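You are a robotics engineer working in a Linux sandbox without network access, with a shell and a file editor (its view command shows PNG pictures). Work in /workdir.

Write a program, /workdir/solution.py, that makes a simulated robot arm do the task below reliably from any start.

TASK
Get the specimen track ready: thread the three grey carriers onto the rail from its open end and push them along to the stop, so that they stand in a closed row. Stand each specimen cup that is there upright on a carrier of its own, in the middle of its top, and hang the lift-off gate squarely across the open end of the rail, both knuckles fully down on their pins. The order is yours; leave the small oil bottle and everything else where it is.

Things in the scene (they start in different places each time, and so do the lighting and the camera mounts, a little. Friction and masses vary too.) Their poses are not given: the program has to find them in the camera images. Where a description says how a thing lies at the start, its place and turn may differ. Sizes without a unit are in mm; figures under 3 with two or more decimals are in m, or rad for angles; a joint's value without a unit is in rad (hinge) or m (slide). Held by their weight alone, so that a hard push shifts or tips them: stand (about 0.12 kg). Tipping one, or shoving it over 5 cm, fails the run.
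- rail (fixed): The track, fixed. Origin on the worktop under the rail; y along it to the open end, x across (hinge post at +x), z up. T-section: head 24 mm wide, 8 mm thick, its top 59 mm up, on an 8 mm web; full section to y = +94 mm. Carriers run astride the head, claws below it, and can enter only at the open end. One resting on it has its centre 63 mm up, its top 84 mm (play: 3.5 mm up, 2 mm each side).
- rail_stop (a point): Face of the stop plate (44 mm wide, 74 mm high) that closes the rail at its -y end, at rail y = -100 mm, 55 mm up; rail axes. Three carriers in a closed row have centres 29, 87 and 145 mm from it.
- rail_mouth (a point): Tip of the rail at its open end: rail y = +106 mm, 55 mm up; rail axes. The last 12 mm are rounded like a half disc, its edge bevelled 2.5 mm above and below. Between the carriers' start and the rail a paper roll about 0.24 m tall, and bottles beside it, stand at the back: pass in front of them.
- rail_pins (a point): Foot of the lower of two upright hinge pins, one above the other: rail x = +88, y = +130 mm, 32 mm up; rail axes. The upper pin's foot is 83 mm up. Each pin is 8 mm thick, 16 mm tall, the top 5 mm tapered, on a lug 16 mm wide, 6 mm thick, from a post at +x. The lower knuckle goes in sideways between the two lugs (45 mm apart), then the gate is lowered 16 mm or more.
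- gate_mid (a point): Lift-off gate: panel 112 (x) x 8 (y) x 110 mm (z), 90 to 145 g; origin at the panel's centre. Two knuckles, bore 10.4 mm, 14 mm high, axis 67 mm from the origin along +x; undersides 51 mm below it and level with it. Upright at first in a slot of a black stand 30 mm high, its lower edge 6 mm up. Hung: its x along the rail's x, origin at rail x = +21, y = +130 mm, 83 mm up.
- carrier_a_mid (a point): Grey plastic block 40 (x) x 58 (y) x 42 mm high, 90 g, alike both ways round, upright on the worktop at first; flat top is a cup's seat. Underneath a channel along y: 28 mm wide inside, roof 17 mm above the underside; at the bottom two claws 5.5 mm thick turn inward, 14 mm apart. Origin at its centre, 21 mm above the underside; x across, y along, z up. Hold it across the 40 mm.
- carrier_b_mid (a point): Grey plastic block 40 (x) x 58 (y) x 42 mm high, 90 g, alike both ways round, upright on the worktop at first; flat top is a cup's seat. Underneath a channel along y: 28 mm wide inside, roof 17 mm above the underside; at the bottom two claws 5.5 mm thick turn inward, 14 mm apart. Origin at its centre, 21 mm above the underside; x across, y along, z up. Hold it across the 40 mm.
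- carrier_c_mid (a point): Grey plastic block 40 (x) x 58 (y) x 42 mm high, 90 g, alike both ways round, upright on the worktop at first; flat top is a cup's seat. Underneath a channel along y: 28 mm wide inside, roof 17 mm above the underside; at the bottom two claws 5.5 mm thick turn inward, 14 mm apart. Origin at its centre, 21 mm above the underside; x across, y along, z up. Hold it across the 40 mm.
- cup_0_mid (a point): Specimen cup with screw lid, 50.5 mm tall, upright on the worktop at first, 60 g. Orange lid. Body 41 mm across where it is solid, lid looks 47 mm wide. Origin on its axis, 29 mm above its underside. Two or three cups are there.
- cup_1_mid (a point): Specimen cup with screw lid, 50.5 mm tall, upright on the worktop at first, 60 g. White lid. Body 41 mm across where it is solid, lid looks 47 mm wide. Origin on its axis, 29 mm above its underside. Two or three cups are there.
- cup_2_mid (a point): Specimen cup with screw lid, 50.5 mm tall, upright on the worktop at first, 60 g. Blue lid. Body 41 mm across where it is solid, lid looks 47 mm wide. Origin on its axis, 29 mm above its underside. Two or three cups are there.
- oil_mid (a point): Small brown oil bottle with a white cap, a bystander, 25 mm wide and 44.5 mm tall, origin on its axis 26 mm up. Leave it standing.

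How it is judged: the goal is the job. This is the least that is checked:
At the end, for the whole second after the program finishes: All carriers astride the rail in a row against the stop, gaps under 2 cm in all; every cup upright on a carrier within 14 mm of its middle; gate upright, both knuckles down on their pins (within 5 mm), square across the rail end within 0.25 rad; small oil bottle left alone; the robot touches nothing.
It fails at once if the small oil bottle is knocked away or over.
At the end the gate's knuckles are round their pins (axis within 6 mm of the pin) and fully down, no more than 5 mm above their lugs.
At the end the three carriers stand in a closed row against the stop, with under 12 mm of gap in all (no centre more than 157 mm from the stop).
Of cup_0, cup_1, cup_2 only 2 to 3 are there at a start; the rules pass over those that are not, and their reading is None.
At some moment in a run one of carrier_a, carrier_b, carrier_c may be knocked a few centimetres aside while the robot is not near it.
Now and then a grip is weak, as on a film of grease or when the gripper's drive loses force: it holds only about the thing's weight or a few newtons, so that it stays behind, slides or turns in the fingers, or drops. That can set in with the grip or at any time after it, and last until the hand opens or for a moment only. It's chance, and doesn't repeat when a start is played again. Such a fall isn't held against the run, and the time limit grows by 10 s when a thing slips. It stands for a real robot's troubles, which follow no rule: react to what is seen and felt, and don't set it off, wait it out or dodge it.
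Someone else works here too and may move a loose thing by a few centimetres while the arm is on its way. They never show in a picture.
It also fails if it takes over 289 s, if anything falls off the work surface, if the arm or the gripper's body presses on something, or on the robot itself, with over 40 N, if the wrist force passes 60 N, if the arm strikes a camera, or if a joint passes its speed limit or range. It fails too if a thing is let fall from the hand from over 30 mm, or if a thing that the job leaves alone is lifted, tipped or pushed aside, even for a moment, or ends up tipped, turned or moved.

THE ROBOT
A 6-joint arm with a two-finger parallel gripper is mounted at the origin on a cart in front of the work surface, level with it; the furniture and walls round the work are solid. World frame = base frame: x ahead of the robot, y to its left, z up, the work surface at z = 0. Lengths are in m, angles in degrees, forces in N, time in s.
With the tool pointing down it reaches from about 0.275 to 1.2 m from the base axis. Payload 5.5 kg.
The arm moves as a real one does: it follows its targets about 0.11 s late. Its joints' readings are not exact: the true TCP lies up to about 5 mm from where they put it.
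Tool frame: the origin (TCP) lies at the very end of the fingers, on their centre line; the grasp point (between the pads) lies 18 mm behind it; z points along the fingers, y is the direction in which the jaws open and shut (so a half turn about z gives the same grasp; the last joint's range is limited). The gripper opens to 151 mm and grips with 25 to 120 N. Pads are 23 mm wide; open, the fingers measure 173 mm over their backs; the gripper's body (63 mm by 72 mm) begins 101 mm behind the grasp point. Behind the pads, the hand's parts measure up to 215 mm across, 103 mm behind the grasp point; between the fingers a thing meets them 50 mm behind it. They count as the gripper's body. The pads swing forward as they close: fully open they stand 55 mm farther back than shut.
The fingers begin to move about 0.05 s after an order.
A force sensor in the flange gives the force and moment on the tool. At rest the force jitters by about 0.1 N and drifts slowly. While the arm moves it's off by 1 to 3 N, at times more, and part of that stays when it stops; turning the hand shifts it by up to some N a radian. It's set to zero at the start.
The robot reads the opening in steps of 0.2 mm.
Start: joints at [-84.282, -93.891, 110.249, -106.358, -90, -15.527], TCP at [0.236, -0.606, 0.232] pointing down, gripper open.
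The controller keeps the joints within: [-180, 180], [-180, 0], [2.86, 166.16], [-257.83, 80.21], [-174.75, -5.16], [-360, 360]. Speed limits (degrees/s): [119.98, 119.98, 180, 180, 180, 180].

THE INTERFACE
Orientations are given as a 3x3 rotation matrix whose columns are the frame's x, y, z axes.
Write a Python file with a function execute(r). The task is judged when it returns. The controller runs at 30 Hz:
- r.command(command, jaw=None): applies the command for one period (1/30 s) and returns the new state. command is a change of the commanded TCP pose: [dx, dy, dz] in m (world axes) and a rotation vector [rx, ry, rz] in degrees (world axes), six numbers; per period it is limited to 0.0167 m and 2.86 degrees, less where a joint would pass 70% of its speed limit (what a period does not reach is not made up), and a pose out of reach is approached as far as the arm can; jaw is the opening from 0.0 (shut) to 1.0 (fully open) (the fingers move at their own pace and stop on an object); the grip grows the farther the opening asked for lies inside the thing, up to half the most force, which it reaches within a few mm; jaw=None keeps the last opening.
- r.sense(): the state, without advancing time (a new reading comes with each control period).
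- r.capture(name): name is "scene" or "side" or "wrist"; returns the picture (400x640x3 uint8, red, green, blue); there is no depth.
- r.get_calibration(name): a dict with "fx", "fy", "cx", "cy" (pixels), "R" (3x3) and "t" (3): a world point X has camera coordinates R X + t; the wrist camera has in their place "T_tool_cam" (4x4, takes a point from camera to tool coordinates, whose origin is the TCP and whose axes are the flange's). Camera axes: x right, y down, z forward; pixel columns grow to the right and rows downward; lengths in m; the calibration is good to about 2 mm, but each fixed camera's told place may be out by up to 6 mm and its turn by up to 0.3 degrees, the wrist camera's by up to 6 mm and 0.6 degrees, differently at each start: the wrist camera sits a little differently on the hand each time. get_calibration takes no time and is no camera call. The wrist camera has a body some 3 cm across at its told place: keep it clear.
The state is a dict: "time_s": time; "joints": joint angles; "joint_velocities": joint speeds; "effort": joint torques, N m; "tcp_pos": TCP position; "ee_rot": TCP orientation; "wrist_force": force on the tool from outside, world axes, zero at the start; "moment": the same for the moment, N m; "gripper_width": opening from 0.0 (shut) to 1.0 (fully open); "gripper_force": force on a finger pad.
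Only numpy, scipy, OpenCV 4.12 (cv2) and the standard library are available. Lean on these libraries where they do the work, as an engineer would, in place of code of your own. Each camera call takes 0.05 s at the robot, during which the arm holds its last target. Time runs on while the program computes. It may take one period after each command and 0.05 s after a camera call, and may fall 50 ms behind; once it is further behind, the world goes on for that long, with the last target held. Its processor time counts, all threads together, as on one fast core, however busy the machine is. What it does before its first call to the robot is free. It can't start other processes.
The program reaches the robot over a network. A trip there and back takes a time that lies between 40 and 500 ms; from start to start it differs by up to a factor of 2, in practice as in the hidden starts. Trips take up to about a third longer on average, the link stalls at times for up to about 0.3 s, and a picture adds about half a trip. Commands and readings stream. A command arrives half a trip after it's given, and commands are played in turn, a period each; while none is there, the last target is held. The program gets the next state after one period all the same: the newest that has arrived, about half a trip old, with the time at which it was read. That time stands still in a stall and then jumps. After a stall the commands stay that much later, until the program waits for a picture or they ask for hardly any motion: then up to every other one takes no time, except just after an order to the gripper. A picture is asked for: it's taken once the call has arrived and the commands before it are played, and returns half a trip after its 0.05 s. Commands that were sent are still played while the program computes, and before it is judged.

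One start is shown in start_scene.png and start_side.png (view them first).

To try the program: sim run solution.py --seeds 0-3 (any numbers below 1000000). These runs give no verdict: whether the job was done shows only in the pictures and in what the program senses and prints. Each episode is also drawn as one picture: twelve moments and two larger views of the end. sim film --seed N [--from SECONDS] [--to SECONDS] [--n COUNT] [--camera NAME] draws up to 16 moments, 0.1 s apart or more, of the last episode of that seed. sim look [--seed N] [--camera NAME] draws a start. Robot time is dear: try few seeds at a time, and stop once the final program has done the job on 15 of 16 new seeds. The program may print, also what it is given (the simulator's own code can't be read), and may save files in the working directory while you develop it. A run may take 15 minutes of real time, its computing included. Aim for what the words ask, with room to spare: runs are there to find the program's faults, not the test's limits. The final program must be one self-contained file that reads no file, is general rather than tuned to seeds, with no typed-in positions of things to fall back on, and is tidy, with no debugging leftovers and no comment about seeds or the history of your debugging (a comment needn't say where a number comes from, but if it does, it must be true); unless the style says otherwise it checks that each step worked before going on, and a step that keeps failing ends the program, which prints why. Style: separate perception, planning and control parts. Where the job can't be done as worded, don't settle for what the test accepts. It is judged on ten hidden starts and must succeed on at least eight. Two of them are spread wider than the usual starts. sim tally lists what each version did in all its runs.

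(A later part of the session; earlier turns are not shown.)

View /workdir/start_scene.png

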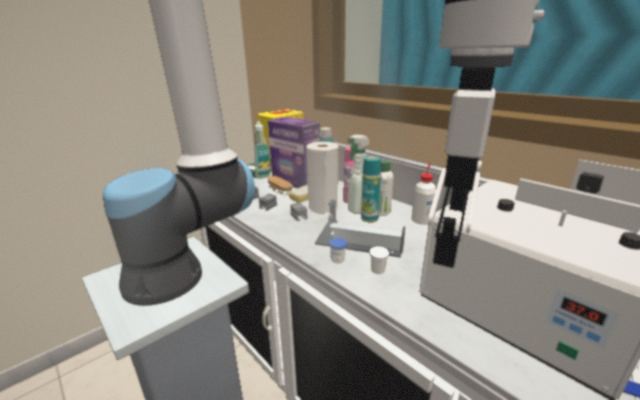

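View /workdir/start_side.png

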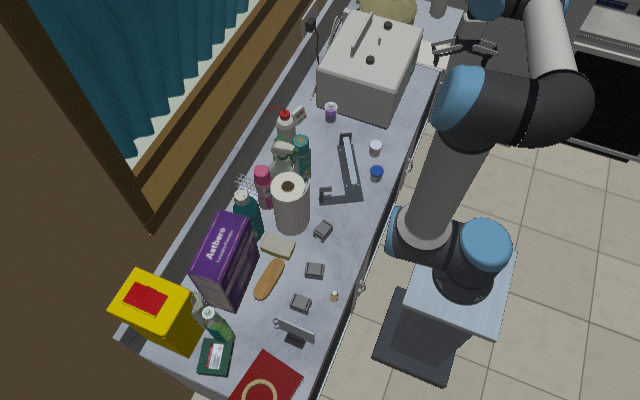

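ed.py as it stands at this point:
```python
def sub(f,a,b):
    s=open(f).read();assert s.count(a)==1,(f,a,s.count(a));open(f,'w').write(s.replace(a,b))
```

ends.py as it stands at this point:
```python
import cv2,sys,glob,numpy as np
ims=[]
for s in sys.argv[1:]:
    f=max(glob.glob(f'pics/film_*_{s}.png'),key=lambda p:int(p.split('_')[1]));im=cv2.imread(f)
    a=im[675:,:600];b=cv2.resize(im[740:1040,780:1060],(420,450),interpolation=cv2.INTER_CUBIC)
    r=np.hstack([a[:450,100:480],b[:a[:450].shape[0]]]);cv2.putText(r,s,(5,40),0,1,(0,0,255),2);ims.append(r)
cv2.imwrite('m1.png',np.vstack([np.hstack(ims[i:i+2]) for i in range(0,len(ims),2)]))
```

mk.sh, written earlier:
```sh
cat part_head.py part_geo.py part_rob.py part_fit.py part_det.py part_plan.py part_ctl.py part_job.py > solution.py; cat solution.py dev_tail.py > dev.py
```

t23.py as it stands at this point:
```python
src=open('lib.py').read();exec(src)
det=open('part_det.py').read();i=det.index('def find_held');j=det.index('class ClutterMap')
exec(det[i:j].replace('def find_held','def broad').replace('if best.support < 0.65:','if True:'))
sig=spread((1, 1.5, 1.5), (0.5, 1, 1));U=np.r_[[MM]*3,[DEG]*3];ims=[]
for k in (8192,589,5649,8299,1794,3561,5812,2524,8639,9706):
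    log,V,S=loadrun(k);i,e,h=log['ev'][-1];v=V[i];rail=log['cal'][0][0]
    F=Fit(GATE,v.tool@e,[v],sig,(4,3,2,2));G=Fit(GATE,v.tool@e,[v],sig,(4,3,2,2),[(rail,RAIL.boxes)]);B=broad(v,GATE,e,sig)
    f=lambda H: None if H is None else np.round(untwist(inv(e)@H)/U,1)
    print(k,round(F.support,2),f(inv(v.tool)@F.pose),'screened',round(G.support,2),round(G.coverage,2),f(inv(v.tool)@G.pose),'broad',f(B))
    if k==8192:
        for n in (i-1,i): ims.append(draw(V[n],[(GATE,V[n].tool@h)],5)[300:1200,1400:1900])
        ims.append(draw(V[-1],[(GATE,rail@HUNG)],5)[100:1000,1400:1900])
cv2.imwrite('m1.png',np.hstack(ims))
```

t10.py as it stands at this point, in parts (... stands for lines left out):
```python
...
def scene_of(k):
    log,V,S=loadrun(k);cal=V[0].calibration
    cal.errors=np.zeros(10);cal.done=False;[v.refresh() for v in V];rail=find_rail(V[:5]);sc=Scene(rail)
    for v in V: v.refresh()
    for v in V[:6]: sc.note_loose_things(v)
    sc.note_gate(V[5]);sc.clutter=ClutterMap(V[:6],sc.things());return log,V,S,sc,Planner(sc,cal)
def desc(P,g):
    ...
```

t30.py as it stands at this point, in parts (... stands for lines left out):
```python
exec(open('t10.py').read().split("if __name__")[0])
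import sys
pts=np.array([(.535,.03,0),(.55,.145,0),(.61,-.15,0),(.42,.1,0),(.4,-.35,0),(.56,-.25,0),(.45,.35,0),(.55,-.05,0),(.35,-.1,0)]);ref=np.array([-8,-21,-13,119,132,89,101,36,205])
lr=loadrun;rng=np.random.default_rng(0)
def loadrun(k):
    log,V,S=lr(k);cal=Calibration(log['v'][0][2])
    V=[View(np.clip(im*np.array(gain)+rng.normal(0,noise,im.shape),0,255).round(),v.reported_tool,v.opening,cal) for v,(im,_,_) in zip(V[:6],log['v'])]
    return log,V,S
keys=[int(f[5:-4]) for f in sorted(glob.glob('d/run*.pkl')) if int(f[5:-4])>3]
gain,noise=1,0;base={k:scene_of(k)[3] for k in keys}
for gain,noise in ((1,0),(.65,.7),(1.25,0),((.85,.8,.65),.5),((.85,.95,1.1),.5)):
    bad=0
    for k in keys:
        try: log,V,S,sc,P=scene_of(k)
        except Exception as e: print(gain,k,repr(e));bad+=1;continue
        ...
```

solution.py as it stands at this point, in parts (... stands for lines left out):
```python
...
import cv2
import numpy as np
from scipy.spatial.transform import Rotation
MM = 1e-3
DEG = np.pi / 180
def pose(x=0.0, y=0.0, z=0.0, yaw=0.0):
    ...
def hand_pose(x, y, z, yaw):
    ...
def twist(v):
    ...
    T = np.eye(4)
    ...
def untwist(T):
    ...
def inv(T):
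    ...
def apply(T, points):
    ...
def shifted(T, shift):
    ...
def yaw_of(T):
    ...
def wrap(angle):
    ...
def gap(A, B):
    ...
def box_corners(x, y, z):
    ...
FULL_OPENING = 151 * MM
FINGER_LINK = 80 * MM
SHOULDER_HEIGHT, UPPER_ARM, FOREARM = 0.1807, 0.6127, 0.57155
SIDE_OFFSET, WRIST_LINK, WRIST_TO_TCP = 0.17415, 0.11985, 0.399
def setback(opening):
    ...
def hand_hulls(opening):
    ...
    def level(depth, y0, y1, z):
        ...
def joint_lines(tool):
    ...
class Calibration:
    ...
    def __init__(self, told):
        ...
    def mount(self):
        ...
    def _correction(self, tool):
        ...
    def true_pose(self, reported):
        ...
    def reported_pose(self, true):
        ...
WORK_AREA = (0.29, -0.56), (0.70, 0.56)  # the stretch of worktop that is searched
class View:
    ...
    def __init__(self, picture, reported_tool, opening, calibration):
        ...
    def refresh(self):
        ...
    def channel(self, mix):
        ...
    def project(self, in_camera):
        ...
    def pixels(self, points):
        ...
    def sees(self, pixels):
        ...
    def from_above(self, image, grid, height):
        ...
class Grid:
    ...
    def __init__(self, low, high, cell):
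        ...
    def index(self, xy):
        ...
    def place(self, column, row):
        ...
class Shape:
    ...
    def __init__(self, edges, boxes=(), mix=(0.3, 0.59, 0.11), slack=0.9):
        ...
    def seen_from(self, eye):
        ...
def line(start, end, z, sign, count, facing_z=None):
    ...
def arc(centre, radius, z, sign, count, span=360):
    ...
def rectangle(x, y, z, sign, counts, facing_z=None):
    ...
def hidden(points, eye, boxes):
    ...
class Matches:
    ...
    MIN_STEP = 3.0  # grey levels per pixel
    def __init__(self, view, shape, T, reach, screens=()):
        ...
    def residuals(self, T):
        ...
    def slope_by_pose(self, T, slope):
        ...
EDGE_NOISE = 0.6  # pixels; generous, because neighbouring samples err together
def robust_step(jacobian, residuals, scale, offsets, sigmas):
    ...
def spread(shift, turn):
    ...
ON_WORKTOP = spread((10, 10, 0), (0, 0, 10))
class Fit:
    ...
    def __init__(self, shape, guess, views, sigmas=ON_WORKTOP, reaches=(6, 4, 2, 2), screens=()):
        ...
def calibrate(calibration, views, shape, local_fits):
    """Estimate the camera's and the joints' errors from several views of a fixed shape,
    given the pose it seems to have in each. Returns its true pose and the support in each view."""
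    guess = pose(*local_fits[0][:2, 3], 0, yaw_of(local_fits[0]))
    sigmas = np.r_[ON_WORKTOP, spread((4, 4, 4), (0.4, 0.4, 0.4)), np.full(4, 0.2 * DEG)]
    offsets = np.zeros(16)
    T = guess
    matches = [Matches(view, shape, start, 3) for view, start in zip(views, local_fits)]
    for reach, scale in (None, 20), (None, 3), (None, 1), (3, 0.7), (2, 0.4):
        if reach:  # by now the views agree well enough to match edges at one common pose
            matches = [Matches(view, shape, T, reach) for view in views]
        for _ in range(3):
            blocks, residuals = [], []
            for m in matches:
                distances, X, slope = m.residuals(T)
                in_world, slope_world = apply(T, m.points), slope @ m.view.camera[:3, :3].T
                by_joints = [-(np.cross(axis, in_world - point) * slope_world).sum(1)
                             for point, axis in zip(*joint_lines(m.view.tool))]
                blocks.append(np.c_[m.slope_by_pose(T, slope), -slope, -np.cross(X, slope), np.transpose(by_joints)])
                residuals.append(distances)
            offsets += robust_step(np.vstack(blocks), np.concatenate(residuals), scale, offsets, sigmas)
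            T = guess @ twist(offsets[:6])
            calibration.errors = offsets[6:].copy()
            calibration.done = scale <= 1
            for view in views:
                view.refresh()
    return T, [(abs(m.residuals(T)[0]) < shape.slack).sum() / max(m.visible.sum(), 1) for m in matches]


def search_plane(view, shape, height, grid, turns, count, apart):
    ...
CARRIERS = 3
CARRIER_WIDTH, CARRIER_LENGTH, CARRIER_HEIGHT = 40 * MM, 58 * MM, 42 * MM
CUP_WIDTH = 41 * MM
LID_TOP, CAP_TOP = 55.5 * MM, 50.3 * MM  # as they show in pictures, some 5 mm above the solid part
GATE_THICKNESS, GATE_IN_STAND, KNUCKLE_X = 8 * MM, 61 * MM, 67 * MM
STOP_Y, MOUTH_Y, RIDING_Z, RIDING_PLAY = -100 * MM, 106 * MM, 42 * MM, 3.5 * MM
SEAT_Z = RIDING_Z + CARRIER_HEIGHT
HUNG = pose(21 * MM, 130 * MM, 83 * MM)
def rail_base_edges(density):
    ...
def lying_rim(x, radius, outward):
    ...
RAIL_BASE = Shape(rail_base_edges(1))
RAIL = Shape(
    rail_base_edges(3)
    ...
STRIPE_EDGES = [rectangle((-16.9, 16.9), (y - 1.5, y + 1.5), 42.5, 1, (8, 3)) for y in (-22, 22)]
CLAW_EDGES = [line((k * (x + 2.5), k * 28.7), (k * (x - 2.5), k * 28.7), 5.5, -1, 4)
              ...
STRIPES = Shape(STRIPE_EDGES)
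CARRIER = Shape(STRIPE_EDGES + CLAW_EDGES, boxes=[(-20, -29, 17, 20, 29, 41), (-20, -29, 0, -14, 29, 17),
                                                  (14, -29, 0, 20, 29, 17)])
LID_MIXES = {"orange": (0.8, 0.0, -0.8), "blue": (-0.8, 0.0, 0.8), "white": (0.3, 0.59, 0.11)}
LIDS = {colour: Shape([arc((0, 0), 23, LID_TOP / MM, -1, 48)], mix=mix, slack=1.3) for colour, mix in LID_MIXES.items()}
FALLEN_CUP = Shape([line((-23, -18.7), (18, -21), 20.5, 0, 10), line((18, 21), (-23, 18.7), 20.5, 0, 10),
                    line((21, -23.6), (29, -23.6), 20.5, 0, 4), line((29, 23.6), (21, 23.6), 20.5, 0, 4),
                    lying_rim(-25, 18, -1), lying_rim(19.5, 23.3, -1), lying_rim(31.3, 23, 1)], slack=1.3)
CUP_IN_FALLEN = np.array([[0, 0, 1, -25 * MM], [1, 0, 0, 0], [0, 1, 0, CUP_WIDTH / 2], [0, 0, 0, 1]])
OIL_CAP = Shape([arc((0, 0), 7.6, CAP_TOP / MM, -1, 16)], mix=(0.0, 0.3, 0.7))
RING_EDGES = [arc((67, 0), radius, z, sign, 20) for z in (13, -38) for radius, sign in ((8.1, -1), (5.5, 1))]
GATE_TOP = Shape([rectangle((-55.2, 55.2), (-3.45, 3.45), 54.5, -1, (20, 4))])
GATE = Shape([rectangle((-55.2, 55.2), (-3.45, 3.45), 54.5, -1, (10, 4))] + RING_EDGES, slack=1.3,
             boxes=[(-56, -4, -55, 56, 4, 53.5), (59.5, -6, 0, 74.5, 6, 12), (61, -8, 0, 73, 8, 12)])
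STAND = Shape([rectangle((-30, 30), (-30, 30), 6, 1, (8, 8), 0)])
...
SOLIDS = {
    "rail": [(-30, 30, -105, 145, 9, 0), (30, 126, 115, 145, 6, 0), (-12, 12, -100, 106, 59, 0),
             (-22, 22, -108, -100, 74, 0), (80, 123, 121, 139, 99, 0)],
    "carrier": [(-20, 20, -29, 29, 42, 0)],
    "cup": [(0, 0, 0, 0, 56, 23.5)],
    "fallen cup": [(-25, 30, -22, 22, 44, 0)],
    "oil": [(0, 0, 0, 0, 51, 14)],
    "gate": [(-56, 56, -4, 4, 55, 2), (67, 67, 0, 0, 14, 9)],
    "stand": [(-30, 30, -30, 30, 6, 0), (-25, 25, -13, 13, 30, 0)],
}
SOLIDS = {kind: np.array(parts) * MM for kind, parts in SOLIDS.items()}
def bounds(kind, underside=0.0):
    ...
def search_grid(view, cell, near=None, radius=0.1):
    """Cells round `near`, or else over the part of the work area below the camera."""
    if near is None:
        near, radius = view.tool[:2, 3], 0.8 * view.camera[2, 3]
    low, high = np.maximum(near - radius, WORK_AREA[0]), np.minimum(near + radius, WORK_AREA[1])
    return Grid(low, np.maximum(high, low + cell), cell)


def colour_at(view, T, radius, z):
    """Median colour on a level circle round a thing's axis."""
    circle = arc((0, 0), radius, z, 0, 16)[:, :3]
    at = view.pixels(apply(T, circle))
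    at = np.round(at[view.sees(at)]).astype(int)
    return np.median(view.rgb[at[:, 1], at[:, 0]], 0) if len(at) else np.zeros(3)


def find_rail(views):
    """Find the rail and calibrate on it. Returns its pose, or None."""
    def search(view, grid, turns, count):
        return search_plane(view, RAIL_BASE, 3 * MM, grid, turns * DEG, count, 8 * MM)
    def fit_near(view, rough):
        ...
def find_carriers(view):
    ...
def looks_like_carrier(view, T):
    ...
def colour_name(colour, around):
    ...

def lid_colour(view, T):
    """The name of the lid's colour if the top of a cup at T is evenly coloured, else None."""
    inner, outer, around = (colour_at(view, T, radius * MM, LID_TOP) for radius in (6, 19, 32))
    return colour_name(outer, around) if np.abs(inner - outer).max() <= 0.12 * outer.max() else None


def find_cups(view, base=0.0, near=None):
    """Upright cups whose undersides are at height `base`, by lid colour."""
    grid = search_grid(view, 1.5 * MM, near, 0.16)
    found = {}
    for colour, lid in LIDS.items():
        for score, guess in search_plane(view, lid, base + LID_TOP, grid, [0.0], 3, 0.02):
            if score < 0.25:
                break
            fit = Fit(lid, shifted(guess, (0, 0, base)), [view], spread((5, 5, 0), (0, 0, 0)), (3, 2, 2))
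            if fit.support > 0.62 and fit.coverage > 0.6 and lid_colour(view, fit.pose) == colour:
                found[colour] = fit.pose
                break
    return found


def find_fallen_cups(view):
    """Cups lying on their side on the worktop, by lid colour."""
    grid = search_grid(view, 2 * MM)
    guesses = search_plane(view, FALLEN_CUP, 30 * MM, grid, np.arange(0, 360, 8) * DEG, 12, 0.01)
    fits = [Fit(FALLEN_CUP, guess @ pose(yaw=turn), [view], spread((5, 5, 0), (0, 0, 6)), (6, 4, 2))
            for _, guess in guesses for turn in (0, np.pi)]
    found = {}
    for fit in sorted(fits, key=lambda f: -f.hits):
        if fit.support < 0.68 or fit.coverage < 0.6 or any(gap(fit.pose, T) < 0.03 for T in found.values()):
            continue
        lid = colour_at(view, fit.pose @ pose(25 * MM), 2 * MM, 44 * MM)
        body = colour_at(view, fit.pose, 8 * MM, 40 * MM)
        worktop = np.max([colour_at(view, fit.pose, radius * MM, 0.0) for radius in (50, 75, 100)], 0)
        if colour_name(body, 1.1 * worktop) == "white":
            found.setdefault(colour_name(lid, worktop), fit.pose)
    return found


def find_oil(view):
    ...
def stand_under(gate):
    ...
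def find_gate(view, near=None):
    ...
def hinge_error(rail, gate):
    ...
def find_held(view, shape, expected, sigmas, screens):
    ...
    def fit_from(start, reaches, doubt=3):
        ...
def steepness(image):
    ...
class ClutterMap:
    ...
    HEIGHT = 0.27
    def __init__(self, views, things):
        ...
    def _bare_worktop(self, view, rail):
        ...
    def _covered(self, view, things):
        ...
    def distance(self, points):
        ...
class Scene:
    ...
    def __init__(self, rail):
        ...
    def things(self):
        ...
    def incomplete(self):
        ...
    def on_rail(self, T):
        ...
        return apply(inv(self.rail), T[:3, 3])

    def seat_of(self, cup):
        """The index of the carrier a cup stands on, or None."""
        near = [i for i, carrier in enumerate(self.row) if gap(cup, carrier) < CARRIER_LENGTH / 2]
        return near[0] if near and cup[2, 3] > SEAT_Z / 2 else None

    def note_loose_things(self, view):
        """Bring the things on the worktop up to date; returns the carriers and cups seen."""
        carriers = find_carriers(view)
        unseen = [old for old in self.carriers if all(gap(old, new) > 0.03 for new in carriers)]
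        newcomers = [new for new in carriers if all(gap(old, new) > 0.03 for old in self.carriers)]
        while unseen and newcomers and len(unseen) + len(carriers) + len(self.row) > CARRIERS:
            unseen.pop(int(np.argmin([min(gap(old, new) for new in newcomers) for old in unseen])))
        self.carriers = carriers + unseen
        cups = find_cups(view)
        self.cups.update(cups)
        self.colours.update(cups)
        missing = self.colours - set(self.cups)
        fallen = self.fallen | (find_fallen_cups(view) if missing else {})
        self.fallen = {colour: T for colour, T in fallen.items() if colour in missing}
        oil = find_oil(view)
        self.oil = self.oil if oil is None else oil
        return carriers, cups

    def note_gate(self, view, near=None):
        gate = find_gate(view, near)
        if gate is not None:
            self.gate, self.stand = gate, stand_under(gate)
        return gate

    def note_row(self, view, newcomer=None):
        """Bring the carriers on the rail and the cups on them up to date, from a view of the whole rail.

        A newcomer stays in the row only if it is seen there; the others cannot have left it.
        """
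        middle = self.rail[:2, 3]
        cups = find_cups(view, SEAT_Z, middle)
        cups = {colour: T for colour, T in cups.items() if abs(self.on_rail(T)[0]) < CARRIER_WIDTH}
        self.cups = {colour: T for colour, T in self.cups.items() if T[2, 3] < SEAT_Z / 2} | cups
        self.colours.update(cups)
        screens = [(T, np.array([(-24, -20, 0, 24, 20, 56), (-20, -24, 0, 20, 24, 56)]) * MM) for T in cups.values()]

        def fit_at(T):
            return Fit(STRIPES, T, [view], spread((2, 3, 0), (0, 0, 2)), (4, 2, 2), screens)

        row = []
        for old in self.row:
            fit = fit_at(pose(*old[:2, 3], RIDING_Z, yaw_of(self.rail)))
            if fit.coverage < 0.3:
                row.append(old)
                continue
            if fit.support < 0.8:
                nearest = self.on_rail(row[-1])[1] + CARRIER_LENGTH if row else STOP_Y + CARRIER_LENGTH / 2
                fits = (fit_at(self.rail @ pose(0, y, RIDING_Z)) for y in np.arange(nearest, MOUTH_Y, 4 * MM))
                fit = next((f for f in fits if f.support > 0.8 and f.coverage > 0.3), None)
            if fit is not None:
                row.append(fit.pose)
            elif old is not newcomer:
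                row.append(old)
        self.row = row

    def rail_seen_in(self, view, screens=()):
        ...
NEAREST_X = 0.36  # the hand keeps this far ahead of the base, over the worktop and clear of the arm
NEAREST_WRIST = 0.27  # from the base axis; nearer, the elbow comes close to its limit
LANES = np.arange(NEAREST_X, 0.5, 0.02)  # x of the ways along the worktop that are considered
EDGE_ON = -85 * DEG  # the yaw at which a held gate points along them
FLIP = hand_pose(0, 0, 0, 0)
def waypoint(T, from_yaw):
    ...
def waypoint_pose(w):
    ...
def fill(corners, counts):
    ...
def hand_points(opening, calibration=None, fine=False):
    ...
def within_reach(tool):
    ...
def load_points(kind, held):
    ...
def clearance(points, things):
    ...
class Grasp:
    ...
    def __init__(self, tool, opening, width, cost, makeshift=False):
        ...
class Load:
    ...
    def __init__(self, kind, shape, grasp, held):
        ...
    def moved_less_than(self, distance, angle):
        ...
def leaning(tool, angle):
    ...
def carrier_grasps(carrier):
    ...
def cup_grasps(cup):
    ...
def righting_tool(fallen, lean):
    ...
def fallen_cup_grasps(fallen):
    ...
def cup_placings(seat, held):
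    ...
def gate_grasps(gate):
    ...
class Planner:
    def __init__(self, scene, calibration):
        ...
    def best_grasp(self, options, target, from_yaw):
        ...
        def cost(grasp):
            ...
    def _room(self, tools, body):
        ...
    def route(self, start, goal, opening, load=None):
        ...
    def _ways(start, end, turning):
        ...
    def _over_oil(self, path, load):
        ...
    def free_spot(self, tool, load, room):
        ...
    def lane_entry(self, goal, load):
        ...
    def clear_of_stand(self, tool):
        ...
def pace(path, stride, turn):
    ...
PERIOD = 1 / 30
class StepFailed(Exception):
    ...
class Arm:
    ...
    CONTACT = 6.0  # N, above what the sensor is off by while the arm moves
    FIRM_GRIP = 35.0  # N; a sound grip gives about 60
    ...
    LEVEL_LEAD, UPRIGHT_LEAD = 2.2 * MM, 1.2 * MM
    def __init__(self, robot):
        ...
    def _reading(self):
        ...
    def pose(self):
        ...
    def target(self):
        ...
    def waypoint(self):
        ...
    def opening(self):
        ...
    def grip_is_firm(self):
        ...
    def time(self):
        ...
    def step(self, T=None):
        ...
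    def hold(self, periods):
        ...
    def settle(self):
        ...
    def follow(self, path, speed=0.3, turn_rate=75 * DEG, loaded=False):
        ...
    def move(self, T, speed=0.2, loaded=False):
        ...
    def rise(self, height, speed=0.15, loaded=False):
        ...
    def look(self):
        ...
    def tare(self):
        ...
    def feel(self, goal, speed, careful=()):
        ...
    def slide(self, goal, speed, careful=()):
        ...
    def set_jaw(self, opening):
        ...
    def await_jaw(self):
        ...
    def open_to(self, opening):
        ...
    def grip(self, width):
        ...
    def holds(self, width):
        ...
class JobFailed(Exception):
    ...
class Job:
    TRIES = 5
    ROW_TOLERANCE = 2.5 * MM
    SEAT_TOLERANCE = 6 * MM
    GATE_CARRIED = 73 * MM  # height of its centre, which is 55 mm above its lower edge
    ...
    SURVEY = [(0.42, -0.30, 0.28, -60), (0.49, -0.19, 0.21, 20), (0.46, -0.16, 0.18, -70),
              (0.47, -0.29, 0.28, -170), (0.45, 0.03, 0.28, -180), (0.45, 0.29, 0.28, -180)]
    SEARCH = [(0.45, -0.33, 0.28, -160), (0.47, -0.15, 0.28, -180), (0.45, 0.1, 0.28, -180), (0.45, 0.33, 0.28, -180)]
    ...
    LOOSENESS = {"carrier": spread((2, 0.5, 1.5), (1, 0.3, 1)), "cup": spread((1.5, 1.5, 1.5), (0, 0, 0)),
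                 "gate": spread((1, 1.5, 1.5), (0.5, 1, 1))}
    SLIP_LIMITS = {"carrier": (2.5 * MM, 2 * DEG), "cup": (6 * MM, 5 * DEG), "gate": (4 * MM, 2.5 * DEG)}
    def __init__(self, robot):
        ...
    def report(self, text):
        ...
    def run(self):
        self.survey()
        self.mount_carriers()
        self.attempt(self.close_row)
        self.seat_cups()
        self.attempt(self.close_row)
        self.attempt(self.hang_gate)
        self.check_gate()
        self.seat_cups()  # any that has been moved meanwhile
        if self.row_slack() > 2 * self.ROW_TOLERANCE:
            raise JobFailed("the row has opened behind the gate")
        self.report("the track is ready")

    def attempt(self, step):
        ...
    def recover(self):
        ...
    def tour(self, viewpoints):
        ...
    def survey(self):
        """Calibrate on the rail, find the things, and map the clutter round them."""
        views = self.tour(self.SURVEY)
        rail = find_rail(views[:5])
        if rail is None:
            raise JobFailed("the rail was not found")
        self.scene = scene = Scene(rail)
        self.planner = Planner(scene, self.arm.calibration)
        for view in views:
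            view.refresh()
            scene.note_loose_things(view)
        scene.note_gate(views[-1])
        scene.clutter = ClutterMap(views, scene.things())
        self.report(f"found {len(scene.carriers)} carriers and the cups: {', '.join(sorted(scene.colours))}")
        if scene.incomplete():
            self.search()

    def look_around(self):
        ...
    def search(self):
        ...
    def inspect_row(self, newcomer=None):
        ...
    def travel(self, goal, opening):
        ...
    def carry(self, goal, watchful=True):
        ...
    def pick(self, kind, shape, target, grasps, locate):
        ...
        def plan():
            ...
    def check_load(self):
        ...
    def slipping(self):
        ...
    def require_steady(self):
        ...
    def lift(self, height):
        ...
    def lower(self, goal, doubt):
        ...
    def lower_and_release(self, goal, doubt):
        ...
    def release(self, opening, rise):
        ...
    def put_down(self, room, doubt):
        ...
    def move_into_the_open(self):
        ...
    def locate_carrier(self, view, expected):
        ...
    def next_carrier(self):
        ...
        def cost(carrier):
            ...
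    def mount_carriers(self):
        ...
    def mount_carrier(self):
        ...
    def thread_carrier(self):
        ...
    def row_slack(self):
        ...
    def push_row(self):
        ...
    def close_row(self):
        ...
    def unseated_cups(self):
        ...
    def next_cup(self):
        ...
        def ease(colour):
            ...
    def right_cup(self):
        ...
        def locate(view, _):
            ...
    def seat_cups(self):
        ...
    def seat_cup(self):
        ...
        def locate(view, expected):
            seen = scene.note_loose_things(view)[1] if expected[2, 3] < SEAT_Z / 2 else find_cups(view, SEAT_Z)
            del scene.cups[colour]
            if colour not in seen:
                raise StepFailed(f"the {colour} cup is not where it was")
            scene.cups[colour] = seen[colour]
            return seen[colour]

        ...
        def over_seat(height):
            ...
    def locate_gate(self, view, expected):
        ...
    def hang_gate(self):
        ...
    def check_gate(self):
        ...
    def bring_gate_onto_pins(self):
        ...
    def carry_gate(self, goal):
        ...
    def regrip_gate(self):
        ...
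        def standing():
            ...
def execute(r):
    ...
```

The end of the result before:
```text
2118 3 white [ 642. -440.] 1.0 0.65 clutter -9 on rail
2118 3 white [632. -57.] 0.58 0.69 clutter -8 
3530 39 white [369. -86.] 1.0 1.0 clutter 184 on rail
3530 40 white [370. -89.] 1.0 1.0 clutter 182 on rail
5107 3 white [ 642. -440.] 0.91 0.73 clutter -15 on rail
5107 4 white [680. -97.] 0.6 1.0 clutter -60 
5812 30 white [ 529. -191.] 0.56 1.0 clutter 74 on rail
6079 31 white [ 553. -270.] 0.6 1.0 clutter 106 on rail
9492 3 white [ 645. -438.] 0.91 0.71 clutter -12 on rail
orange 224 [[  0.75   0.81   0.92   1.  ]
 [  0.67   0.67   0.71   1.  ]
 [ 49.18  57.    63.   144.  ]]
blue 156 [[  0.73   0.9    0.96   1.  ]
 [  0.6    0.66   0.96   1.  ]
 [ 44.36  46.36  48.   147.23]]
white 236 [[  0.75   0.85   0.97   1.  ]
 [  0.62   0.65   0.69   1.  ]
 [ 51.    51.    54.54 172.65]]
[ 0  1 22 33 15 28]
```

```bash
cd /workdir && python3 - <<'E'
from ed import sub
D='part_det.py';J='part_job.py'
a=open(D).read();i=a.index('def find_cups');j=a.index('def find_fallen_cups')
a=a[:i]+'''def find_cups(view, base=0.0, near=None):
    """Lid colours and poses of what looks like upright cups with undersides at height `base`, the best last."""
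    grid = search_grid(view, 1.5 * MM, near, 0.16)
    found = []
    for colour, lid in LIDS.items():
        for score, guess in search_plane(view, lid, base + LID_TOP, grid, [0.0], 4, 0.02):
            if score < 0.25:
                break
            fit = Fit(lid, shifted(guess, (0, 0, base)), [view], spread((5, 5, 0), (0, 0, 0)), (3, 2, 2))
            if fit.support > 0.66 and fit.coverage > 0.6 and lid_colour(view, fit.pose) == colour:
                found.insert(0, (colour, fit.pose))
    return found


'''+a[j:]
open(D,'w').write(a)
sub(D,'''    def note_loose_things(self, view):''','''    def take_stock(self, views):
        """Find the things and map the clutter round them.

        Bottle tops can pass for lids, so a first map serves to tell which lids have bare worktop round them.
        """
        lids = [("cup", T) for view in views for _, T in find_cups(view)]
        self.clutter = ClutterMap(views, self.things() + lids)
        for view in views:
            self.note_loose_things(view)
        self.note_gate(views[-1])
        self.clutter = ClutterMap(views, self.things())

    def in_the_open(self, cup):
        return self.clutter.distance(cup[:3, 3]) > 36 * MM

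    def note_loose_things(self, view):''')
sub(D,'''        cups = find_cups(view)
''','''        cups = {colour: T for colour, T in find_cups(view) if self.in_the_open(T)}
''')
sub(D,'''        self.fallen = {colour: T for colour, T in fallen.items() if colour in missing}
        oil = find_oil(view)
        self.oil = self.oil if oil is None else oil
''','''        self.fallen = {colour: T for colour, T in fallen.items() if colour in missing}
        oil = find_oil(view)
        if oil is not None and (self.oil is None or gap(oil, self.oil) < 0.06):
            self.oil = oil
''')
sub(D,'''        middle = self.rail[:2, 3]
        cups = find_cups(view, SEAT_Z, middle)
        cups = {colour: T for colour, T in cups.items() if abs(self.on_rail(T)[0]) < CARRIER_WIDTH}
''','''        cups = self.cups_on_row(view)
''')
sub(D,'''    def note_row(self, view, newcomer=None):''','''    def cups_on_row(self, view):
        return {colour: T for colour, T in find_cups(view, SEAT_Z, self.rail[:2, 3])
                if any(gap(T, carrier) < CARRIER_LENGTH for carrier in self.row)
                and abs(self.on_rail(T)[0]) < CARRIER_WIDTH}

    def note_row(self, view, newcomer=None):''')
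sub(J,'else find_cups(view, SEAT_Z)','else scene.cups_on_row(view)')
sub(J,'''            view.refresh()
            scene.note_loose_things(view)
        scene.note_gate(views[-1])
        scene.clutter = ClutterMap(views, scene.things())
''','''            view.refresh()
        scene.take_stock(views)
''')
s=open('t10.py').read().replace("""    for v in V[:6]: sc.note_loose_things(v)
    sc.note_gate(V[5]);sc.clutter=ClutterMap(V[:6],sc.things());return""","""    sc.take_stock(V[:6]);return""");open('t10.py','w').write(s)
E
sh mk.sh; awk 'length>120' solution.py; cat > t37.py <<'E'
exec(open('t10.py').read().split("if __name__")[0])
tr=[];no=[]
for f in sorted(glob.glob('d/run*.pkl')):
    k=int(f[5:-4])
    if k<4: continue
    log,V,S,sc,P=scene_of(k);lids=[(c,T) for v in V[:6] for c,T in find_cups(v)];M=ClutterMap(V[:6],[('rail',sc.rail)]+[('cup',T) for c,T in lids])
    for c,T in lids:
        d=M.distance(T[:3,3])*1000
        if c in sc.cups and gap(T,sc.cups[c])<.012: tr.append(d)
        else: print(k,'false',c,pp(T)[:2].round(),round(d))
    for i,v in enumerate(V):
        o=find_oil(v)
        if o is not None and gap(o,sc.oil)>.006: print(k,i,'oil',pp(o),pp(sc.oil))
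    if len(V)>25 and V[-1].tool[2,3]>.19 and V[-1].opening<.07:
        sc.row=[sc.rail@pose(0,STOP_Y+(n+.5)*CARRIER_LENGTH,RIDING_Z) for n in range(3)];no.append((k,len(sc.cups),len(sc.cups_on_row(V[-1]))))
print(np.sort(tr)[:10],no)
E
python3 t37.py; python3 t30.py
```

```text
2118 false white [ 642. -440.] 33
5107 false white [ 642. -440.] 40
612 false white [ 643. -439.] 28
9492 false white [ 645. -438.] 38
9706 35 oil [ 587.37 -313.17    0.     -0.  ] [352.25 140.77  -0.     0.  ]
[44.36 44.36 48.   48.   48.   48.   51.   51.   52.18 52.18] [(1794, 3, 3), (3200, 3, 3), (3561, 2, 2), (5107, 3, 2), (5649, 2, 2), (5812, 3, 3), (5820, 3, 3), (589, 3, 3), (8299, 2, 2), (8639, 2, 2), (9492, 3, 3), (9706, 2, 2)]
1 bad 0 of 39
0.65 bad 0 of 39
1.25 2524 [ -1   0   0   1  -2  -1 -22 -12  -1] 3 set() True True [217.28 217.43 219.17]
1.25 bad 1 of 39
(0.85, 0.8, 0.65) bad 0 of 39
(0.85, 0.95, 1.1) bad 0 of 39
```

```bash
cd /workdir && cat > t38.py <<'E'
exec(open('t10.py').read().split("if __name__")[0])
tr=[]
for f in sorted(glob.glob('d/run*.pkl')):
    k=int(f[5:-4])
    if k<4: continue
    log,V,S,sc,P=scene_of(k);L=[(i,c,T) for i,v in enumerate(V[:6]) for c,T in find_cups(v)]
    for i,c,T in L:
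        v=V[i];F=Fit(LIDS[c],T,[v],reaches=(2,));n=len({j for j,d,U in L if d==c and gap(T,U)<.008});o,a=colour_at(v,T,.019,LID_TOP),colour_at(v,T,.032,LID_TOP)
        circle=v.pixels(apply(T,np.vstack([arc((0,0),r*MM,LID_TOP,0,16)[:,:3] for r in (5,10,15,19)])));at=np.round(circle[v.sees(circle)]).astype(int);g=v.rgb[at[:,1],at[:,0]].mean(1)
        row=(n,round(F.support,2),round(F.coverage,2),round(o.mean()/a.mean(),2),round(float(np.ptp(np.percentile(g,[5,95]))/g.mean()),3))
        if n<2: print(k,i,c,pp(T)[:2].round(),row)
        elif c=='white': tr.append(row)
print(np.percentile(tr,[0,2,50,98,100],axis=0).round(3).tolist())
E
python3 t38.py
```

```text
2118 3 white [ 642. -440.] (1, np.float64(1.0), np.float64(0.65), np.float32(1.02), 0.386)
5107 3 white [ 642. -440.] (1, np.float64(0.91), np.float64(0.73), np.float32(1.05), 0.377)
612 3 white [ 643. -439.] (1, np.float64(0.93), np.float64(0.62), np.float32(0.98), 0.31)
9131 0 blue [ 358. -409.] (1, np.float64(1.0), np.float64(1.0), np.float32(0.49), 0.037)
9492 3 white [ 645. -438.] (1, np.float64(0.82), np.float64(0.71), np.float32(1.14), 0.359)
[[2.0, 0.75, 0.62, 1.2, 0.002], [2.0, 0.92, 0.65, 1.23, 0.003], [4.0, 1.0, 1.0, 1.28, 0.016], [5.0, 1.0, 1.0, 1.376, 0.073], [5.0, 1.0, 1.0, 3.14, 1.484]]
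```

```bash
cd /workdir && python3 - <<'E'
from ed import sub
D='part_det.py'
sub(D,'''def colour_at(view, T, radius, z):
    """Median colour on a level circle round a thing's axis."""
    circle = arc((0, 0), radius, z, 0, 16)[:, :3]
    at = view.pixels(apply(T, circle))
    at = np.round(at[view.sees(at)]).astype(int)
    return np.median(view.rgb[at[:, 1], at[:, 0]], 0) if len(at) else np.zeros(3)
''','''def colours_at(view, T, radii, z):
    """The colours in sight on level circles round a thing's axis; black if there are none."""
    at = view.pixels(apply(T, np.vstack([arc((0, 0), radius, z, 0, 16)[:, :3] for radius in radii])))
    at = np.round(at[view.sees(at)]).astype(int)
    return view.rgb[at[:, 1], at[:, 0]] if len(at) else np.zeros((1, 3))


def colour_at(view, T, radius, z):
    return np.median(colours_at(view, T, [radius], z), 0)
''')
sub(D,'''    inner, outer, around = (colour_at(view, T, radius * MM, LID_TOP) for radius in (6, 19, 32))
    return colour_name(outer, around) if np.abs(inner - outer).max() <= 0.12 * outer.max() else None
''','''    low, top, high = np.percentile(colours_at(view, T, np.array([5, 10, 15, 19]) * MM, LID_TOP), (10, 50, 90), 0)
    return colour_name(top, colour_at(view, T, 32 * MM, LID_TOP)) if (high - low).max() < 0.16 * top.max() else None
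''')
sub(D,'> 36 * MM','> 30 * MM')
E
sh mk.sh; awk 'length>120' solution.py; cat > t39.py <<'E'
exec(open('t10.py').read().split("if __name__")[0])
from collections import defaultdict
R=defaultdict(list)
for f in sorted(glob.glob('d/run*.pkl')):
    k=int(f[5:-4])
    if k<4: continue
    log,V,S=loadrun(k)
    if not log['cal']: log,V,S,sc,P=scene_of(k)
    for i,v in enumerate(V):
      if v.opening<.045: continue
      for base in (0,SEAT_Z):
        for c,lid in LIDS.items():
            for score,g in search_plane(v,lid,base+LID_TOP,search_grid(v,1.5*MM),[0.],4,.02):
                if score<.25: continue
                F=Fit(lid,shifted(g,(0,0,base)),[v],spread((5,5,0),(0,0,0)),(3,2,2))
                if F.support<.55 or F.coverage<.6: continue
                lo,top,hi=np.percentile(colours_at(v,F.pose,np.array([5,10,15,19])*MM,LID_TOP),(10,50,90),0);e=(hi-lo).max()/top.max()
                if colour_name(top,colour_at(v,F.pose,.032,LID_TOP))!=c: continue
                R[c].append(e)
                if e>.09 and (e<.25 or F.support>.8): print(k,i,base,c,pp(F.pose)[:2].round(),round(F.support,2),round(F.coverage,2),round(e,2))
for c in R: print(c,len(R[c]),np.percentile(R[c],[50,90,97]))
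E
python3 t39.py; python3 t37.py; python3 t30.py
```

```text
1794 4 0 blue [ 501. -349.] 0.83 0.6 0.37
2118 3 0 white [ 642. -440.] 1.0 0.65 0.45
2118 3 0 white [632. -57.] 0.58 0.69 0.18
3083 3 0 blue [ 381. -348.] 1.0 1.0 0.12
3083 3 0 white [ 645. -439.] 0.97 0.6 0.43
3200 17 0 white [ 644. -449.] 0.81 0.75 0.34
3200 17 0.084 white [ 597. -395.] 0.83 0.6 0.43
3530 4 0 orange [ 370. -297.] 0.75 0.75 0.13
4661 1 0 blue [ 372. -339.] 0.73 1.0 0.14
4661 4 0 orange [ 444. -314.] 0.82 0.71 0.35
5107 3 0 white [ 642. -440.] 0.89 0.73 0.45
5107 4 0 white [680. -96.] 0.65 1.0 0.14
5471 5 0 white [679. 439.] 0.56 1.0 0.24
5820 1 0 white [ 346. -377.] 0.87 0.65 0.99
589 4 0 blue [ 436. -321.] 0.81 0.65 0.26
612 4 0 blue [ 504. -341.] 0.97 0.62 0.11
6444 4 0 orange [ 402. -314.] 0.87 0.65 0.2
6560 0 0 blue [ 393. -326.] 1.0 1.0 0.1
6560 31 0 white [ 643. -450.] 0.91 0.71 0.37
6560 31 0.084 white [ 596. -396.] 0.83 0.6 0.44
6560 41 0 white [ 643. -450.] 0.91 0.71 0.36
6560 41 0.084 white [ 596. -396.] 0.83 0.6 0.43
6560 47 0 white [ 643. -450.] 0.91 0.71 0.37
6560 47 0.084 white [ 596. -396.] 0.83 0.6 0.44
6560 53 0 white [ 643. -450.] 0.91 0.71 0.36
6560 53 0.084 white [ 596. -396.] 0.83 0.6 0.44
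6560 59 0 white [ 643. -450.] 0.91 0.71 0.36
6560 59 0.084 white [ 596. -396.] 0.83 0.6 0.44
6560 65 0 white [ 643. -450.] 0.91 0.71 0.36
6560 65 0.084 white [ 596. -396.] 0.83 0.6 0.44
6745 32 0 white [ 646. -448.] 0.84 0.79 0.39
6745 32 0.084 white [ 598. -395.] 0.81 0.67 0.44
6745 42 0 white [ 646. -448.] 0.82 0.79 0.39
6745 48 0 white [ 646. -448.] 0.84 0.79 0.39
6745 54 0 white [ 646. -448.] 0.82 0.79 0.39
6745 60 0 white [ 646. -448.] 0.82 0.79 0.39
6745 66 0 white [ 646. -448.] 0.82 0.79 0.39
8192 3 0 white [ 646. -438.] 0.81 0.77 0.45
8299 29 0 white [ 644. -449.] 0.88 0.67 0.39
8312 2 0 blue [ 401. -276.] 1.0 1.0 0.1
8419 3 0 white [ 645. -438.] 0.83 0.75 0.39
8911 4 0 orange [ 433. -326.] 0.81 0.67 0.23
9131 4 0 orange [ 370. -302.] 0.75 0.75 0.14
9252 26 0 blue [ 533. -421.] 1.0 1.0 0.1
9252 37 0.084 blue [ 497. -321.] 0.92 1.0 0.1
9401 4 0 orange [ 433. -321.] 0.88 0.67 0.34
9706 1 0 blue [ 449. -371.] 0.68 0.71 0.23
orange 302 [0.03 0.07 0.22]
blue 210 [0.03 0.07 0.11]
white 405 [0.03 0.45 0.57]
9706 35 oil [ 587.37 -313.17    0.     -0.  ] [352.25 140.77  -0.     0.  ]
[44.36 44.36 48.   48.   48.   48.   51.   51.   52.18 52.18] [(1794, 3, 3), (3200, 3, 3), (3561, 2, 2), (5107, 3, 2), (5649, 2, 2), (5812, 3, 3), (5820, 3, 3), (589, 3, 3), (8299, 2, 2), (8639, 2, 2), (9492, 3, 3), (9706, 2, 2)]
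1 bad 0 of 39
0.65 bad 0 of 39
1.25 2524 [ -1   0   0   1  -2  -1 -22 -12  -1] 3 set() True True [217.28 217.43 219.17]
1.25 bad 1 of 39
(0.85, 0.8, 0.65) bad 0 of 39
(0.85, 0.95, 1.1) bad 0 of 39
```

```bash
cd /workdir && sed -i 's/< 0.16 \* top.max()/< 0.22 * top.max()/' part_det.py && sh mk.sh && python3 t37.py && md5sum solution.py && sim run solution.py --seeds 151 2>&1 | cut -c1-220 | grep -v drawn
```

```text
9706 35 oil [ 587.37 -313.17    0.     -0.  ] [352.25 140.77  -0.     0.  ]
[44.36 44.36 48.   48.   48.   48.   51.   51.   52.18 52.18] [(1794, 3, 3), (3200, 3, 3), (3561, 2, 2), (5107, 3, 2), (5649, 2, 2), (5812, 3, 3), (5820, 3, 3), (589, 3, 3), (8299, 2, 2), (8639, 2, 2), (9492, 3, 3), (9706, 2, 2)]
703ab501ffbdb0f6d65f5c569b07cf1c  solution.py
seed 151: ran (169.52 s, 7.1 s of it while the program computed)
  peaks (forces smoothed over 0.04 s; joint_speed as a share of its limit): {'wrist_N': 13.91, 'joint_speed': 0.52}; upsets: ['carrier_a knocked at 23.3 s']
  printed:
      12.9 s  found 3 carriers and the cups: blue, orange, white
      34.4 s  carrier 1 is on the rail, gaps -0.1 mm
      54.5 s  carrier 2 is on the rail, gaps -0.0 mm
      68.8 s  put a carrier down in the open
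      87.6 s  carrier 3 is on the rail, gaps -0.0 mm
     103.5 s  the blue cup stands 2.8 mm from its carrier's middle
     119.5 s  the orange cup stands 2.4 mm from its carrier's middle
     135.9 s  the white cup stands 2.4 mm from its carrier's middle
     168.2 s  the knuckles are 1.5 mm off their seats, the gate 1.4 deg askew
     168.2 s  the track is ready
1 run
```

```bash
cd /workdir && sim run solution.py --seeds 160-165 2>&1 | cut -c1-220 | grep -v drawn | tee h1.txt; python3 ends.py 160 161 162 163 164 165
```

View /workdir/m1.png

```text
seed 160: ran (189.92 s, 8.37 s of it while the program computed)
  peaks (forces smoothed over 0.04 s; joint_speed as a share of its limit): {'wrist_N': 19.09, 'joint_speed': 0.56}; upsets: ['carrier_a was moved 26 mm at 17.4 s']
  printed:
      13.0 s  found 3 carriers and the cups: blue, orange
      31.4 s  put a carrier down in the open
      41.0 s  mount_carrier: the carrier slips, with 67 N on the pads
      70.8 s  carrier 1 is on the rail, gaps 0.5 mm
      92.4 s  carrier 2 is on the rail, gaps 0.5 mm
     105.7 s  put a carrier down in the open
     125.1 s  carrier 3 is on the rail, gaps 0.6 mm
     141.1 s  the blue cup stands 0.6 mm from its carrier's middle
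     156.0 s  the orange cup stands 0.5 mm from its carrier's middle
     188.6 s  the knuckles are 1.1 mm off their seats, the gate 0.3 deg askew
     188.6 s  the track is ready
seed 161: ran (197.04 s, 7.42 s of it while the program computed)
  peaks (forces smoothed over 0.04 s; joint_speed as a share of its limit): {'wrist_N': 16.22, 'joint_speed': 0.63}; upsets: ['carrier_a was moved 34 mm at 17.5 s', 'carrier_c knocked at 43.0 s']
  printed:
      13.0 s  found 3 carriers and the cups: blue, orange, white
      42.2 s  carrier 1 is on the rail, gaps 0.5 mm
      52.0 s  mount_carrier: the carrier has left the hand
      73.1 s  carrier 2 is on the rail, gaps 0.2 mm
      88.4 s  put a carrier down in the open
     105.8 s  carrier 3 is on the rail, gaps 0.2 mm
     126.6 s  the blue cup stands 1.8 mm from its carrier's middle
     146.4 s  the orange cup stands 1.6 mm from its carrier's middle
     162.3 s  the white cup stands 0.8 mm from its carrier's middle
     195.7 s  the knuckles are 1.1 mm off their seats, the gate 0.1 deg askew
     195.7 s  the track is ready
seed 162: ran (157.53 s, 5.8 s of it while the program computed)
  peaks (forces smoothed over 0.04 s; joint_speed as a share of its limit): {'wrist_N': 34.28, 'joint_speed': 0.55}; upsets: ['carrier_a was moved 27 mm at 17.5 s']
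  printed:
      13.0 s  found 3 carriers and the cups: orange, white
      37.0 s  carrier 1 is on the rail, gaps 0.3 mm
      59.6 s  carrier 2 is on the rail, gaps 0.5 mm
      79.3 s  carrier 3 is on the rail, gaps 0.7 mm
      95.0 s  the orange cup stands 0.5 mm from its carrier's middle
     114.8 s  the white cup stands 2.4 mm from its carrier's middle
     125.3 s  hang_gate: the gate slips, with 5 N on the pads
     156.2 s  the knuckles are 2.7 mm off their seats, the gate 0.0 deg askew
     156.2 s  the track is ready
seed 163: ran (55.16 s, 4.83 s of it while the program computed)
  peaks (forces smoothed over 0.04 s; joint_speed as a share of its limit): {'wrist_N': 20.24, 'joint_speed': 0.48}
  printed:
      12.6 s  found 3 carriers and the cups: blue, orange, white
      33.9 s  carrier 1 is on the rail, gaps 0.4 mm
      52.8 s  carrier 2 is on the rail, gaps 0.4 mm
      52.8 s  mount_carrier: no room for the hand round the carrier
      52.8 s  mount_carrier: no room for the hand round the carrier
      52.8 s  mount_carrier: no room for the hand round the carrier
      52.8 s  mount_carrier: no room for the hand round the carrier
      52.8 s  mount_carrier: no room for the hand round the carrier
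    Stopped: mount_carrier keeps failing: no room for the hand round the carrier
seed 164: ran (205.88 s, 9.25 s of it while the program computed)
  peaks (forces smoothed over 0.04 s; joint_speed as a share of its limit): {'wrist_N': 16.56, 'joint_speed': 0.63}; upsets: ['carrier_b knocked at 37.6 s']
  printed:
      12.9 s  found 3 carriers and the cups: blue, orange, white
      35.3 s  carrier 1 is on the rail, gaps 0.1 mm
      45.4 s  mount_carrier: the carrier slips, with 5 N on the pads
      66.3 s  carrier 2 is on the rail, gaps 0.1 mm
      79.7 s  put a carrier down in the open
      97.7 s  carrier 3 is on the rail, gaps 0.0 mm
     107.3 s  seat_cup: the cup slips, with 3 N on the pads
     122.2 s  seat_cup: the cup slips, with 65 N on the pads
     140.2 s  the blue cup stands 2.9 mm from its carrier's middle
     156.3 s  the orange cup stands 2.4 mm from its carrier's middle
     172.0 s  the white cup stands 2.3 mm from its carrier's middle
     204.5 s  the knuckles are 1.0 mm off their seats, the gate 0.5 deg askew
     204.5 s  the track is ready
seed 165: ran (198.17 s, 8.28 s of it while the program computed)
  peaks (forces smoothed over 0.04 s; joint_speed as a share of its limit): {'wrist_N': 21.29, 'joint_speed': 0.57}; upsets: ['carrier_c knocked at 45.4 s']
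  printed:
      13.1 s  found 3 carriers and the cups: orange, white
      24.7 s  mount_carrier: the carrier slips, with 13 N on the pads
      46.5 s  carrier 1 is on the rail, gaps 0.1 mm
      59.4 s  mount_carrier: the carrier slips, with 67 N on the pads
      76.8 s  put a carrier down in the open
      97.0 s  carrier 2 is on the rail, gaps 0.3 mm
     111.7 s  put a carrier down in the open
     131.0 s  carrier 3 is on the rail, gaps 0.2 mm
     148.2 s  the orange cup stands 0.8 mm from its carrier's middle
     163.4 s  the white cup stands 1.6 mm from its carrier's middle
     196.8 s  the knuckles are 1.0 mm off their seats, the gate 0.3 deg askew
     196.8 s  the track is ready
6 run
```

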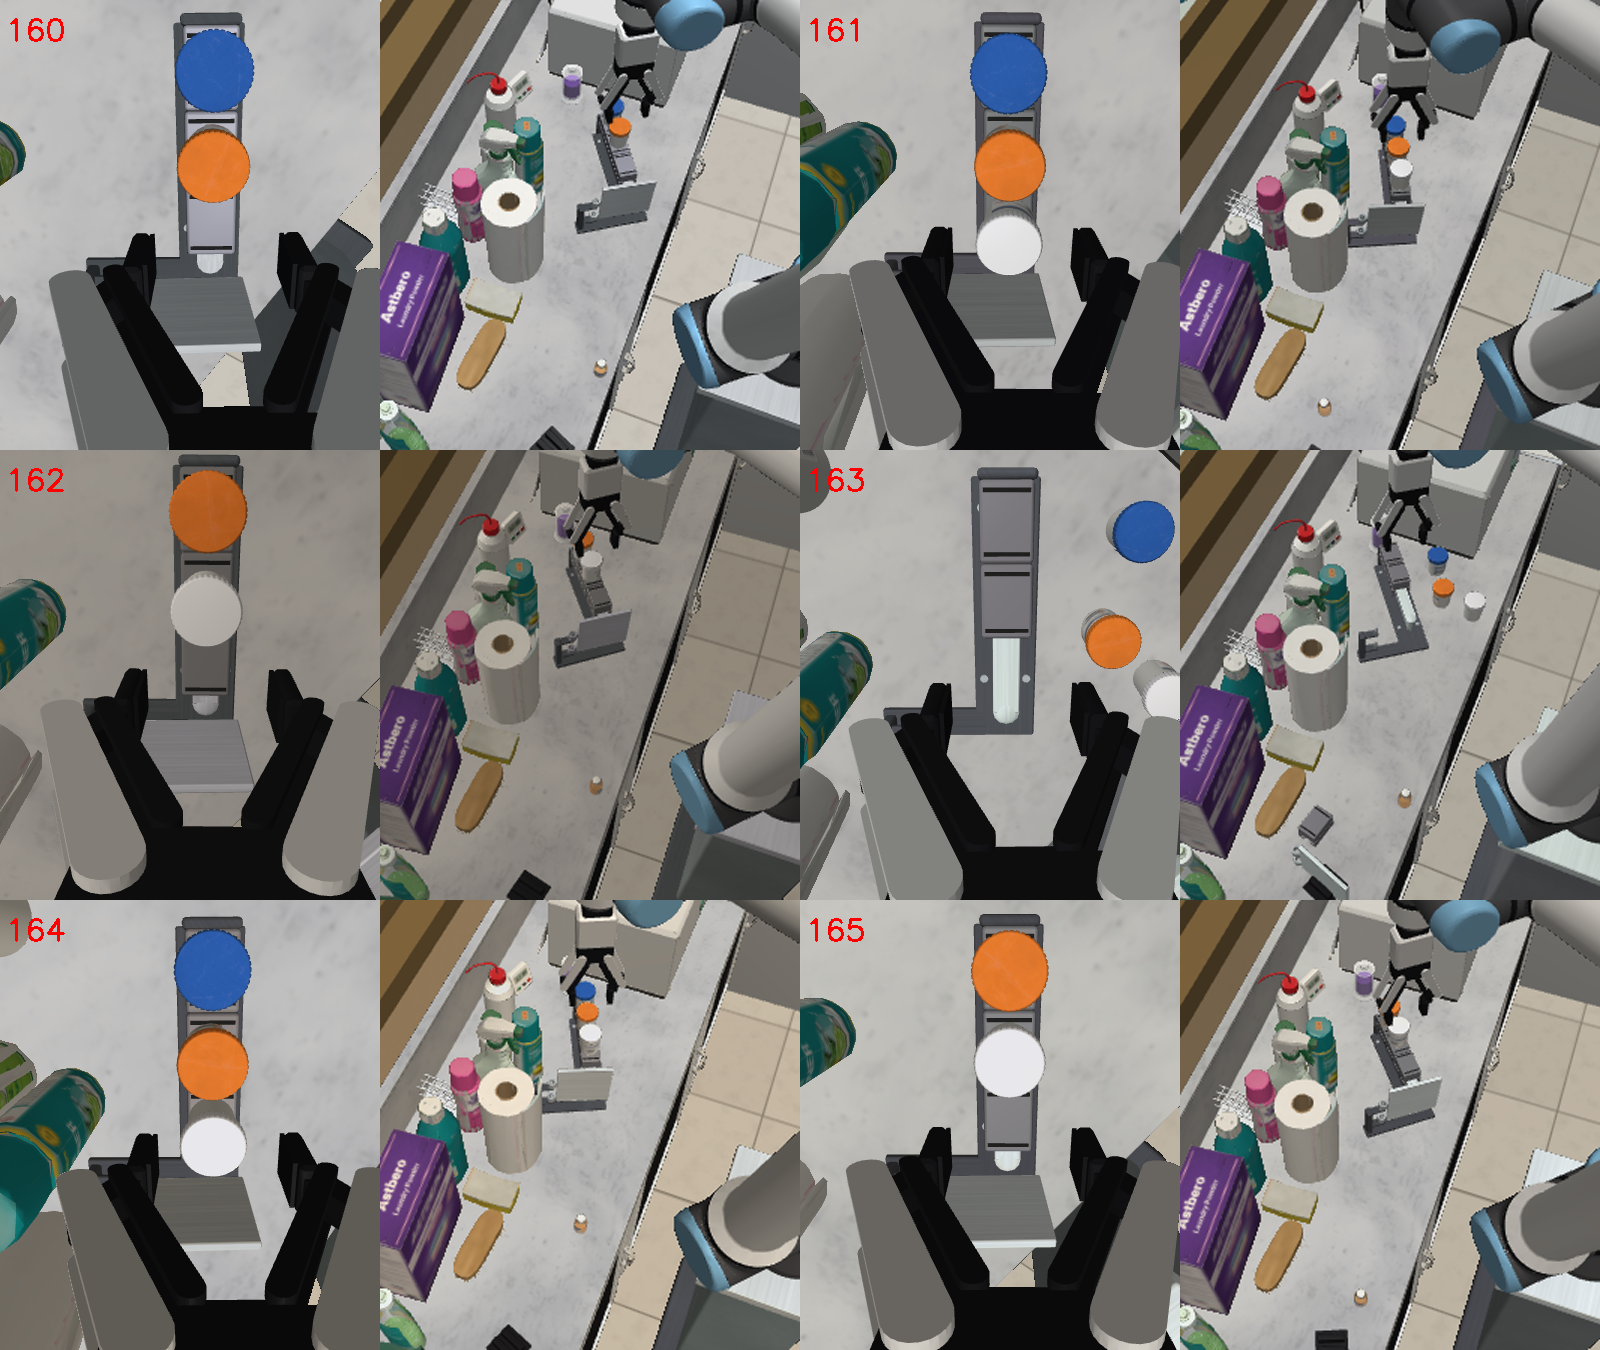

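```bash
cd /workdir && sed 's/^        self.mount_carriers()$/        self.arm.rise(.05);self.arm.move(hand_pose(.52,.27,.33,-90*DEG),.3);self.arm.move(hand_pose(.6,.25,.33,0),.3);self.arm.look();return/' dev.py > dev2.py && sim run dev2.py --seeds 163,160,165,205,106 2>&1 | grep -v "drawn\|printed" | cut -c1-100
```

```text
seed 163: ran (20.86 s, 2.42 s of it while the program computed)
  peaks (forces smoothed over 0.04 s; joint_speed as a share of its limit): {'wrist_N': 1.97, 'joint
    log 167 [array([-0.15, -0.79,  0.53]), array([0.21, 0.71, 1.38])]
      12.6 s  found 3 carriers and the cups: blue, orange, white
seed 160: ran (21.41 s, 2.42 s of it while the program computed)
  peaks (forces smoothed over 0.04 s; joint_speed as a share of its limit): {'wrist_N': 2.47, 'joint
    log 6193 [array([-0.16, -0.79,  0.52]), array([0.25, 0.71, 1.4 ])]
      13.0 s  found 3 carriers and the cups: blue, orange
seed 165: ran (21.44 s, 2.43 s of it while the program computed)
  peaks (forces smoothed over 0.04 s; joint_speed as a share of its limit): {'wrist_N': 1.97, 'joint
    log 576 [array([-0.15, -0.79,  0.52]), array([0.24, 0.68, 1.41])]
      13.1 s  found 3 carriers and the cups: orange, white
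seed 205: ran (21.09 s, 2.46 s of it while the program computed)
  peaks (forces smoothed over 0.04 s; joint_speed as a share of its limit): {'wrist_N': 4.09, 'joint
    log 2118 [array([-0.16, -0.77,  0.54]), array([0.22, 0.71, 1.38])]
      12.8 s  found 3 carriers and the cups: blue, orange, white
seed 106: ran (20.84 s, 2.25 s of it while the program computed)
  peaks (forces smoothed over 0.04 s; joint_speed as a share of its limit): {'wrist_N': 3.56, 'joint
    log 612 [array([-0.14, -0.78,  0.54]), array([0.23, 0.7 , 1.39])]
      12.8 s  found 3 carriers and the cups: blue, white
5 run
```

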